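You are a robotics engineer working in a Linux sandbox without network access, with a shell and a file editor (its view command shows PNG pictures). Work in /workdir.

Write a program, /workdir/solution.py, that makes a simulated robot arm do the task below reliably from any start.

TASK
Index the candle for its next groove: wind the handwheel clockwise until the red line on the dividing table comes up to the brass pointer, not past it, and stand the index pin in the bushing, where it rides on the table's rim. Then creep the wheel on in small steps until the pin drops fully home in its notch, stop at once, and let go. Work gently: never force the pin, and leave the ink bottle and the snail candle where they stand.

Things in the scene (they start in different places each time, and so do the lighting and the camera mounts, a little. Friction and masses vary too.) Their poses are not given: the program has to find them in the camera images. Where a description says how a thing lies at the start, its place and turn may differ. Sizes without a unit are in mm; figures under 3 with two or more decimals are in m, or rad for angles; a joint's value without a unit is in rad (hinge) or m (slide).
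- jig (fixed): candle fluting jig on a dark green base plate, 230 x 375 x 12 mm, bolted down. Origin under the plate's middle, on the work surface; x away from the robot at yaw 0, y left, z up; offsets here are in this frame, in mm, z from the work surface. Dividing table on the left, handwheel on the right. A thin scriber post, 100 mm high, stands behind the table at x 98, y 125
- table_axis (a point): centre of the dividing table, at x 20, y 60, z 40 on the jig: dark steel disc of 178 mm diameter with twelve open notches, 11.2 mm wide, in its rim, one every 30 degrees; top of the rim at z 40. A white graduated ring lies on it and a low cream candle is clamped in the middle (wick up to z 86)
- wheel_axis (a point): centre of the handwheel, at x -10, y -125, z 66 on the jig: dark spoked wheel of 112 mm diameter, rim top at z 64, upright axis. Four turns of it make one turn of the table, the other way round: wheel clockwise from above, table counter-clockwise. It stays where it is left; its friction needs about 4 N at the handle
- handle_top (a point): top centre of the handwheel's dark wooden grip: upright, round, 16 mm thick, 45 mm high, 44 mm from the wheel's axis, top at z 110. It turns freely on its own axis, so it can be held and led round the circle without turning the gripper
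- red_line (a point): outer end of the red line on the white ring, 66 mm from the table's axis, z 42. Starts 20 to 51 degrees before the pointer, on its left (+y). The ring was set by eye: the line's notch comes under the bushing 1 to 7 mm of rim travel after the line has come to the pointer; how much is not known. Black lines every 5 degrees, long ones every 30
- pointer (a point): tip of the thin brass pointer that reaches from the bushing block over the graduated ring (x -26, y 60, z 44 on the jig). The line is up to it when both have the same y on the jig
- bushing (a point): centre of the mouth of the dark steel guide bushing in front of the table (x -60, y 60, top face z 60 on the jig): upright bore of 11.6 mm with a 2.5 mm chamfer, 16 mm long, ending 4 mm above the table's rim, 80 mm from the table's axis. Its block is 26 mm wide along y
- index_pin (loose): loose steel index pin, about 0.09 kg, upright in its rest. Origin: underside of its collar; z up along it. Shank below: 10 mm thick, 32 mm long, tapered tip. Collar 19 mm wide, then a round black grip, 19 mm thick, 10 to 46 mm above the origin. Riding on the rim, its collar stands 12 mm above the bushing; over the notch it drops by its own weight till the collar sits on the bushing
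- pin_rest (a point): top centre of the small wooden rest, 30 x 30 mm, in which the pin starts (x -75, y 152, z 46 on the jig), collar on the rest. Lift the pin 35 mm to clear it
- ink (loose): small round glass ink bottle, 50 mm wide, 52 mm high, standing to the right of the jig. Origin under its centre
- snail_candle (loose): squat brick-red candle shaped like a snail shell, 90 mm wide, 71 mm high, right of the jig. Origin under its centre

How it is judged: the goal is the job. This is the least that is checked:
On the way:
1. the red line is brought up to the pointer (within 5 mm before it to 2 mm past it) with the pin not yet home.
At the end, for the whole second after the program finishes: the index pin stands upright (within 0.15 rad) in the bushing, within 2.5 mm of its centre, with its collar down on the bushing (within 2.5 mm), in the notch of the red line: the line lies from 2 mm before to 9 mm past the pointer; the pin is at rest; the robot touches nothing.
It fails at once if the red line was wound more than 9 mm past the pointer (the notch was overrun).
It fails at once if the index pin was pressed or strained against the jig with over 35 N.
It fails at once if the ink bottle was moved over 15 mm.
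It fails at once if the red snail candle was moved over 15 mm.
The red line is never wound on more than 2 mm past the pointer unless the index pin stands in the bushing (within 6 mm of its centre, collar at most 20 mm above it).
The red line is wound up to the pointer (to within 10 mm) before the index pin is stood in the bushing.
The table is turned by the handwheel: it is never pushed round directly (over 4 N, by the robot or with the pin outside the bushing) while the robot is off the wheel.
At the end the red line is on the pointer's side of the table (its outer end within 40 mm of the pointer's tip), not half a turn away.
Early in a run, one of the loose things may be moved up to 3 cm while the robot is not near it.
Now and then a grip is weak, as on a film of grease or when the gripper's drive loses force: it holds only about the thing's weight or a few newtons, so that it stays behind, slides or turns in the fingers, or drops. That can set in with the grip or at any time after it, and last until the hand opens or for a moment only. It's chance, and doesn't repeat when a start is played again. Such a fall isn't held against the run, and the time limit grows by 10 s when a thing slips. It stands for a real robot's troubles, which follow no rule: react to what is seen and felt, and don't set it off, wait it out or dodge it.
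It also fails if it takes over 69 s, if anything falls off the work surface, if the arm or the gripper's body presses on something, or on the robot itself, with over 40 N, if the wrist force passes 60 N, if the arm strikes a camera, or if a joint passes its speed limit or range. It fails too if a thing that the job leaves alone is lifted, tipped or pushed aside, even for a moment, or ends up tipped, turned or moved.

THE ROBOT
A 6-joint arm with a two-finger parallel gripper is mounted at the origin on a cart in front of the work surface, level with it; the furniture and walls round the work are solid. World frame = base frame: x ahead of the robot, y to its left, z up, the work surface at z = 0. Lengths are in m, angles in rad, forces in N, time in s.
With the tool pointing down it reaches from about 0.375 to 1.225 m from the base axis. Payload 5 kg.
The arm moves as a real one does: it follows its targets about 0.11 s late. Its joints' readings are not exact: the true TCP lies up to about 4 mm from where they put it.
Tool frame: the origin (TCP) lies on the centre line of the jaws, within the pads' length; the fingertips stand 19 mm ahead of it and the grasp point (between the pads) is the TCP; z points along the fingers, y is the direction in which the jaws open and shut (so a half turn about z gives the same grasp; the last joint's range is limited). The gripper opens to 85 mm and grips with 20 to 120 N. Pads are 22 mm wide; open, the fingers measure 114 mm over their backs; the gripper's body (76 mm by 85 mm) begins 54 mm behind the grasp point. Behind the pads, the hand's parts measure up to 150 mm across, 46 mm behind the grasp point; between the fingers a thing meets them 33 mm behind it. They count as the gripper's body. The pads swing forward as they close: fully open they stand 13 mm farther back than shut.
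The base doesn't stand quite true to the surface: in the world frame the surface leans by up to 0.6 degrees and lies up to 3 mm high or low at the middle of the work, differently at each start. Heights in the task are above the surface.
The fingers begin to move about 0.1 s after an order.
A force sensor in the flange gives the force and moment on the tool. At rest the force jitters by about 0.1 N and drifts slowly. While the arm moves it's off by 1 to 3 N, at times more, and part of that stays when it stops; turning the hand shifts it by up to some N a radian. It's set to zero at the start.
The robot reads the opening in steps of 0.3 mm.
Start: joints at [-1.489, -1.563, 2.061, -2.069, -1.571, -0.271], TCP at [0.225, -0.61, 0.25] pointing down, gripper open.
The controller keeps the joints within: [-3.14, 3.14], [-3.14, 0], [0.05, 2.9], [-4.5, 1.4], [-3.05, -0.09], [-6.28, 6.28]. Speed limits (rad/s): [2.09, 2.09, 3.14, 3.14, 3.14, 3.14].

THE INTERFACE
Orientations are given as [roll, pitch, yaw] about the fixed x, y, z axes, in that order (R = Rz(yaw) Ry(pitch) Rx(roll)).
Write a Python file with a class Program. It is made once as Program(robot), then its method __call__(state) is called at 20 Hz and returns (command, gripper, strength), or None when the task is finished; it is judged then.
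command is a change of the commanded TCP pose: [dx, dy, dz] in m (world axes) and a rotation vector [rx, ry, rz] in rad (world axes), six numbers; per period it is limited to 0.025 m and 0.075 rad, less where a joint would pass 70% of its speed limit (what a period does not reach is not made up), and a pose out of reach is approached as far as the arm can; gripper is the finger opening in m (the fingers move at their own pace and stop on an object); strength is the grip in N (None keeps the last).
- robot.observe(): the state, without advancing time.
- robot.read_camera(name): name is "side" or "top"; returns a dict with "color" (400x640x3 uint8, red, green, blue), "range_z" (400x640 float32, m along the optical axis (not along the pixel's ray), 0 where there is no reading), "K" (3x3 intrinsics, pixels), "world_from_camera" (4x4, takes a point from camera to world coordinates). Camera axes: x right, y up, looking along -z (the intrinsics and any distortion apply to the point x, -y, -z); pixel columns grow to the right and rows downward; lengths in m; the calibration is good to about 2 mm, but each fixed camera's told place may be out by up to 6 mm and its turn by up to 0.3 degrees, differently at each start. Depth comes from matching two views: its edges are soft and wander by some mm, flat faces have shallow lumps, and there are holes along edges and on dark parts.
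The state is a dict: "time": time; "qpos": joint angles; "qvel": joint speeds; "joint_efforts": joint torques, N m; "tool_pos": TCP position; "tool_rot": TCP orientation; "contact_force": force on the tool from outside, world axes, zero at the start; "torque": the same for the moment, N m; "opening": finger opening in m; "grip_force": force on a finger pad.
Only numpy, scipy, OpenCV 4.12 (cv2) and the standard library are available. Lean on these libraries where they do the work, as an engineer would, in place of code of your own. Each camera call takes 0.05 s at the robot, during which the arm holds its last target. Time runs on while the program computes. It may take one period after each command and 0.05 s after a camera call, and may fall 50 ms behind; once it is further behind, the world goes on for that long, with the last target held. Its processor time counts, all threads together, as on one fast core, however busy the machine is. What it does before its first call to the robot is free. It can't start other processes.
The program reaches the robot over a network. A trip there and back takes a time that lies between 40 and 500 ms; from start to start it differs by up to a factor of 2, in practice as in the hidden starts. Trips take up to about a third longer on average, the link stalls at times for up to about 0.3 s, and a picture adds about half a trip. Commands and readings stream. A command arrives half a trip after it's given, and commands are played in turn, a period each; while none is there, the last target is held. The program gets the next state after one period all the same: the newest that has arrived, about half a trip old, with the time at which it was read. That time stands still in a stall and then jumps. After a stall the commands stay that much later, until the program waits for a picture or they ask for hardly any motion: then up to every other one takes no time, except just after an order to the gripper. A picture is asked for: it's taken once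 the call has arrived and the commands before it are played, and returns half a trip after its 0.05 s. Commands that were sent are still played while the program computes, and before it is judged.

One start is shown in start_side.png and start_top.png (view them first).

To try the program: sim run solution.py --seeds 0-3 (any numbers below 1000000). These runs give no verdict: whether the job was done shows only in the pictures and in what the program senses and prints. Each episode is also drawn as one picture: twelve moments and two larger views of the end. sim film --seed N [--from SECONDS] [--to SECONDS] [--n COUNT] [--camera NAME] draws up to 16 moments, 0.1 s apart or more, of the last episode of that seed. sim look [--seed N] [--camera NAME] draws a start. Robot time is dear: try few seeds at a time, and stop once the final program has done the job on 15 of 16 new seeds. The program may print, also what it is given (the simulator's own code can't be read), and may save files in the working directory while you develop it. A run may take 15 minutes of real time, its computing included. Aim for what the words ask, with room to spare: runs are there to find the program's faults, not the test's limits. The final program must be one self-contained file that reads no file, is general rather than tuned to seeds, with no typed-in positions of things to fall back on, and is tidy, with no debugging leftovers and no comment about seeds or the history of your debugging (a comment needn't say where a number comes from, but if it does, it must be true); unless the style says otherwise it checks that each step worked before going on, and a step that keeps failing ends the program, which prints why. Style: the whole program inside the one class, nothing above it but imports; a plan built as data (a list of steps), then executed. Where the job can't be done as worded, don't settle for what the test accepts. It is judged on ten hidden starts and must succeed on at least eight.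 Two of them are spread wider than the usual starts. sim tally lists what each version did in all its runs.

View /workdir/start_side.png

View /workdir/start_top.png

```bash
cd /workdir; ls -la; sim --help; sim run --help; sim film --help; sim look --help; nproc; python3 -c "import matplotlib; print('mpl')"
```

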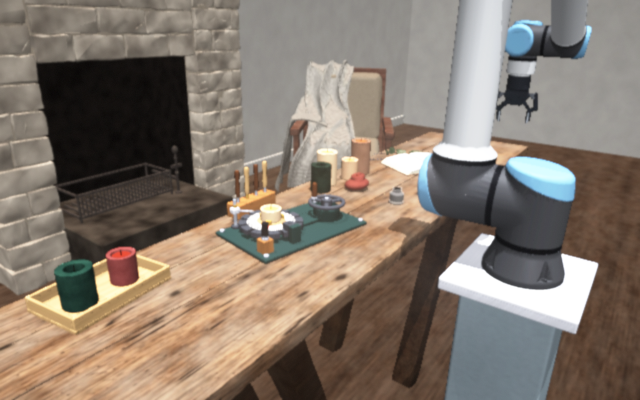

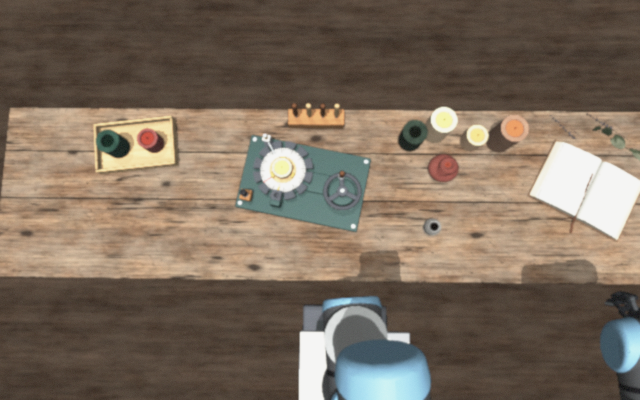

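```text
total 696
drwxr-xr-x  3 agent agent   4096 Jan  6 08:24 .
drwxr-xr-x 23 root  root    4096 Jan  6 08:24 ..
drwxr-xr-x  2 agent agent   4096 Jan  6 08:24 pics
-rw-r--r--  1 agent agent 329030 Jan  1  1970 start_side.png
-rw-r--r--  1 agent agent 367449 Jan  1  1970 start_top.png
usage: sim [-h] {run,look,film,tally} ...

positional arguments:
  {run,look,film,tally}

options:
  -h, --help            show this help message and exit
usage: sim run [-h] [--seeds SEEDS] [--film] program

positional arguments:
  program

options:
  -h, --help     show this help message and exit
  --seeds SEEDS
  --film
usage: sim film [-h] [--seed SEED] [--from START] [--to STOP] [--n N]
                [--camera CAMERA]

options:
  -h, --help       show this help message and exit
  --seed SEED
  --from START
  --to STOP
  --n N
  --camera CAMERA
usage: sim look [-h] [--seed SEED] [--camera CAMERA]

options:
  -h, --help       show this help message and exit
  --seed SEED
  --camera CAMERA
4
Traceback (most recent call last):
  File "<string>", line 1, in <module>
    import matplotlib; print('mpl')
    ^^^^^^^^^^^^^^^^^
ModuleNotFoundError: No module named 'matplotlib'
```

```bash
cd /workdir; mkdir -p d; cat > probe.py <<'E'
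import numpy as np, pickle, os, time
class Program:
    def __init__(s, robot):
        s.r=robot
        print(robot.observe())
        out={'top':[], 'side':[]}
        for i in range(3):
            for n in out:
                out[n].append(robot.read_camera(n)); print(n, robot.observe()['time'])
        k=len(os.listdir('d'))
        pickle.dump(out,open('d/p%d_%d.pk'%(k,os.getpid()),'wb'))
        for n in out: print(out[n][0]['K'],out[n][0]['world_from_camera'])
    def __call__(s,st): return None
E
sim run probe.py --seeds 0-5; ls d pics
```

```text
seed 0: ran (2.21 s)
  peaks (forces smoothed over 0.04 s; joint_speed as a share of its limit): {'wrist_N': 0.03, 'joint_speed': 0.0}
  printed:
    {'time': 0.0, 'qpos': array([-1.48900551, -1.56330285,  2.06121045, -2.06879793, -1.57080047,
           -0.27101408]), 'qvel': array([ 3.75593938e-04, -2.13362721e-04, -8.43304173e-04, -2.60816351e-04,
           -7.75675972e-04,  1.86106405e-05]), 'joint_efforts': array([-1.83977702e-01, -4.17530851e+01, -4.15781039e+01, -4.14456178e+00,
           -8.23380823e-03,  2.06866970e-03]), 'tool_pos': array([ 0.2245849 , -0.60998094,  0.25034119]), 'tool_rot': array([ 3.14156350e+00, -8.94648611e-05, -1.21799143e+00]), 'contact_force': array([0., 0., 0.]), 'torque': array([-3.11766288e-05, -4.38665128e-04,  2.65353098e-04]), 'grip_force': 0.0, 'opening': 0.085408}
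    top 0.1167
    side 0.2583
    top 0.45
    side 0.6
    top 0.7167
    side 0.8667
    [[471.19623567   0.         316.83671699]
     [  0.         471.19623567 199.81192412]
     [  0.           0.           1.        ]] [[ 0.00264044  0.99114742 -0.13273966  0.35677901]
     [-0.99999025  0.00214705 -0.0038599   0.10539939]
     [-0.00354073  0.13274856  0.99114342  1.39728022]
     [ 0.          0.          0.          1.        ]]
    [[468.71018739   0.         324.58990163]
     [  0.         468.71018739 200.82646963]
     [  0.           0.           1.        ]] [[-0.84075386  0.16682049 -0.51507656 -0.17600963]
     [-0.54112733 -0.29005657  0.78933415  1.13607975]
     [-0.01772423  0.94235774  0.3341373   0.53757917]
     [ 0.          0.          0.          1.        ]]
seed 1: ran (2.01 s)
  peaks (forces smoothed over 0.04 s; joint_speed as a share of its limit): {'wrist_N': 0.03, 'joint_speed': 0.0}
  printed:
    {'time': 0.0, 'qpos': array([-1.48899875, -1.56329672,  2.06120106, -2.06880462, -1.57079851,
           -0.2709968 ]), 'qvel': array([-2.07548170e-04,  6.28678466e-05, -3.79786319e-04, -1.44286582e-04,
           -4.12759647e-04,  8.21277196e-04]), 'joint_efforts': array([ 3.60995082e-01, -4.21662429e+01, -4.14523988e+01, -4.13249963e+00,
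            1.54479754e-02,  5.04534971e-03]), 'tool_pos': array([ 0.22459015, -0.60998669,  0.25034399]), 'tool_rot': array([ 3.14156272e+00, -9.95767940e-05, -1.21800194e+00]), 'contact_force': array([0., 0., 0.]), 'torque': array([0.00508438, 0.00338939, 0.00191585]), 'grip_force': 0.0, 'opening': 0.085408}
    top 0.0917
    side 0.225
    top 0.35
    side 0.4667
    top 0.5667
    side 0.6917
    [[471.19623567   0.         316.83671699]
     [  0.         471.19623567 199.81192412]
     [  0.           0.           1.        ]] [[-0.01916734  0.99477817 -0.1002447   0.36782763]
     [-0.99980242 -0.01854229  0.00716333  0.10324729]
     [ 0.00526716  0.10036219  0.99493703  1.39119471]
     [ 0.          0.          0.          1.        ]]
    [[468.71018739   0.         324.58990163]
     [  0.         468.71018739 200.82646963]
     [  0.           0.           1.        ]] [[-8.50076349e-01  1.86729680e-01 -4.92445151e-01 -1.53923544e-01]
     [-5.26659455e-01 -3.01157989e-01  7.94942566e-01  1.14435113e+00]
     [ 1.35579817e-04  9.35112770e-01  3.54350236e-01  5.57081886e-01]
     [ 0.00000000e+00  0.00000000e+00  0.00000000e+00  1.00000000e+00]]
seed 2: ran (2.12 s)
  peaks (forces smoothed over 0.04 s; joint_speed as a share of its limit): {'wrist_N': 0.03, 'joint_speed': 0.0}
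  printed:
    {'time': 0.0, 'qpos': array([-1.48898971, -1.56329651,  2.06120551, -2.06879866, -1.57080587,
           -0.27099136]), 'qvel': array([-0.00061399, -0.00054393, -0.00011607,  0.00062973, -0.00113503,
           -0.00018341]), 'joint_efforts': array([-3.11430617e-01, -4.16739688e+01, -4.16051055e+01, -4.14693758e+00,
           -1.18480111e-02, -3.86533753e-03]), 'tool_pos': array([ 0.22459335, -0.60998082,  0.25034038]), 'tool_rot': array([ 3.14155847e+00, -8.73802285e-05, -1.21799835e+00]), 'contact_force': array([0., 0., 0.]), 'torque': array([-7.80509750e-05,  7.38649081e-04,  5.57010436e-04]), 'grip_force': 0.0, 'opening': 0.085408}
    top 0.2167
    side 0.3417
    top 0.4583
    side 0.575
    top 0.675
    side 0.7917
    [[471.19623567   0.         316.83671699]
     [  0.         471.19623567 199.81192412]
     [  0.           0.           1.        ]] [[-0.02921538  0.99096131 -0.13092799  0.34008947]
     [-0.99948074 -0.03074195 -0.00965323  0.08511988]
     [-0.01359096  0.13057798  0.99134488  1.41793657]
     [ 0.          0.          0.          1.        ]]
    [[468.71018739   0.         324.58990163]
     [  0.         468.71018739 200.82646963]
     [  0.           0.           1.        ]] [[-0.83599615  0.16490504 -0.52337058 -0.15440669]
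     [-0.54791513 -0.30298477  0.77973665  1.13517996]
     [-0.02999081  0.9386195   0.34364806  0.55270975]
     [ 0.          0.          0.          1.        ]]
seed 3: ran (2.0 s)
  peaks (forces smoothed over 0.04 s; joint_speed as a share of its limit): {'wrist_N': 0.03, 'joint_speed': 0.0}
  printed:
    {'time': 0.0, 'qpos': array([-1.48899612, -1.56329769,  2.0611988 , -2.06879932, -1.57078954,
           -0.27100022]), 'qvel': array([-0.00093182,  0.00032636, -0.00033374,  0.00058112, -0.00127936,
           -0.00044242]), 'joint_efforts': array([-4.88816261e-01, -4.20306857e+01, -4.15002105e+01, -4.13128510e+00,
           -2.52821151e-02, -5.72627949e-04]), 'tool_pos': array([ 0.22459416, -0.60998563,  0.25034537]), 'tool_rot': array([ 3.14157192e+00, -9.99870378e-05, -1.21799590e+00]), 'contact_force': array([0., 0., 0.]), 'torque': array([-0.00400265,  0.00062692,  0.00305132]), 'grip_force': 0.0, 'opening': 0.085408}
    top 0.1
    side 0.2167
    top 0.3333
    side 0.45
    top 0.5667
    side 0.675
    [[471.19623567   0.         316.83671699]
     [  0.         471.19623567 199.81192412]
     [  0.           0.           1.        ]] [[-0.01238368  0.9919842  -0.12575368  0.34382053]
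     [-0.99989826 -0.01317536 -0.00546562  0.09047047]
     [-0.00707866  0.1256732   0.99204644  1.40974444]
     [ 0.          0.          0.          1.        ]]
    [[468.71018739   0.         324.58990163]
     [  0.         468.71018739 200.82646963]
     [  0.           0.           1.        ]] [[-0.82147714  0.20878686 -0.53064429 -0.18184925]
     [-0.5699452  -0.27062547  0.77583782  1.13498257]
     [ 0.01837888  0.9397712   0.34130971  0.53765109]
     [ 0.          0.          0.          1.        ]]
seed 4: ran (2.09 s)
  peaks (forces smoothed over 0.04 s; joint_speed as a share of its limit): {'wrist_N': 0.04, 'joint_speed': 0.0}
  printed:
    {'time': 0.0, 'qpos': array([-1.48899723, -1.56329644,  2.06120346, -2.06879402, -1.57079738,
           -0.27100054]), 'qvel': array([-7.25428438e-05,  1.92301165e-04,  1.14001578e-04, -6.87966549e-04,
            9.35918199e-04,  1.04059693e-04]), 'joint_efforts': array([ 3.08972406e-01, -4.22806604e+01, -4.14258446e+01, -4.12852132e+00,
            3.98200203e-04, -3.00811293e-03]), 'tool_pos': array([ 0.22459104, -0.60998218,  0.25034105]), 'tool_rot': array([ 3.14156737e+00, -8.70764503e-05, -1.21799669e+00]), 'contact_force': array([0., 0., 0.]), 'torque': array([ 0.00071004, -0.00132801,  0.00621443]), 'grip_force': 0.0, 'opening': 0.085408}
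    top 0.1083
    side 0.2417
    top 0.3583
    side 0.4917
    top 0.625
    side 0.7667
    [[471.19623567   0.         316.83671699]
     [  0.         471.19623567 199.81192412]
     [  0.           0.           1.        ]] [[-0.03269787  0.99110862 -0.12897502  0.36665785]
     [-0.99944422 -0.03158613  0.01065642  0.10314158]
     [ 0.00648785  0.12925178  0.99159058  1.39051544]
     [ 0.          0.          0.          1.        ]]
    [[468.71018739   0.         324.58990163]
     [  0.         468.71018739 200.82646963]
     [  0.           0.           1.        ]] [[-0.83044163  0.21088849 -0.51564788 -0.16623136]
     [-0.55628084 -0.26354551  0.78809605  1.14629889]
     [ 0.0303037   0.94131281  0.33617239  0.55792075]
     [ 0.          0.          0.          1.        ]]
seed 5: ran (2.18 s)
  peaks (forces smoothed over 0.04 s; joint_speed as a share of its limit): {'wrist_N': 0.04, 'joint_speed': 0.0}
  printed:
    {'time': 0.0, 'qpos': array([-1.4889958 , -1.56330354,  2.06120175, -2.06880966, -1.57079596,
           -0.27100896]), 'qvel': array([ 8.85126701e-05,  7.10497557e-04, -1.75412318e-04, -8.97505862e-04,
           -1.21575722e-04,  4.83626767e-05]), 'joint_efforts': array([-2.97295371e-01, -4.15546193e+01, -4.16513761e+01, -4.14585054e+00,
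           -1.42874398e-02,  2.60327459e-03]), 'tool_pos': array([ 0.22459268, -0.60998648,  0.25034843]), 'tool_rot': array([ 3.14156219e+00, -1.11016890e-04, -1.21798683e+00]), 'contact_force': array([0., 0., 0.]), 'torque': array([-0.00598071, -0.00210348, -0.00051024]), 'grip_force': 0.0, 'opening': 0.085408}
    top 0.0917
    side 0.3833
    top 0.4917
    side 0.6167
    top 0.725
    side 0.85
    [[471.19623567   0.         316.83671699]
     [  0.         471.19623567 199.81192412]
     [  0.           0.           1.        ]] [[-0.01975022  0.98991038 -0.14031167  0.33318678]
     [-0.99977887 -0.02056782 -0.00437913  0.08870773]
     [-0.00722085  0.14019416  0.9900977   1.41578567]
     [ 0.          0.          0.          1.        ]]
    [[468.71018739   0.         324.58990163]
     [  0.         468.71018739 200.82646963]
     [  0.           0.           1.        ]] [[-0.84361441  0.16964685 -0.50944547 -0.14746295]
     [-0.53632243 -0.31206407  0.78420295  1.12919695]
     [-0.02594207  0.93479193  0.35424716  0.54621873]
     [ 0.          0.          0.          1.        ]]
6 run
d:
p0_868.pk
p1_873.pk
p2_869.pk
p3_866.pk
p4_913.pk
p5_910.pk

pics:
```

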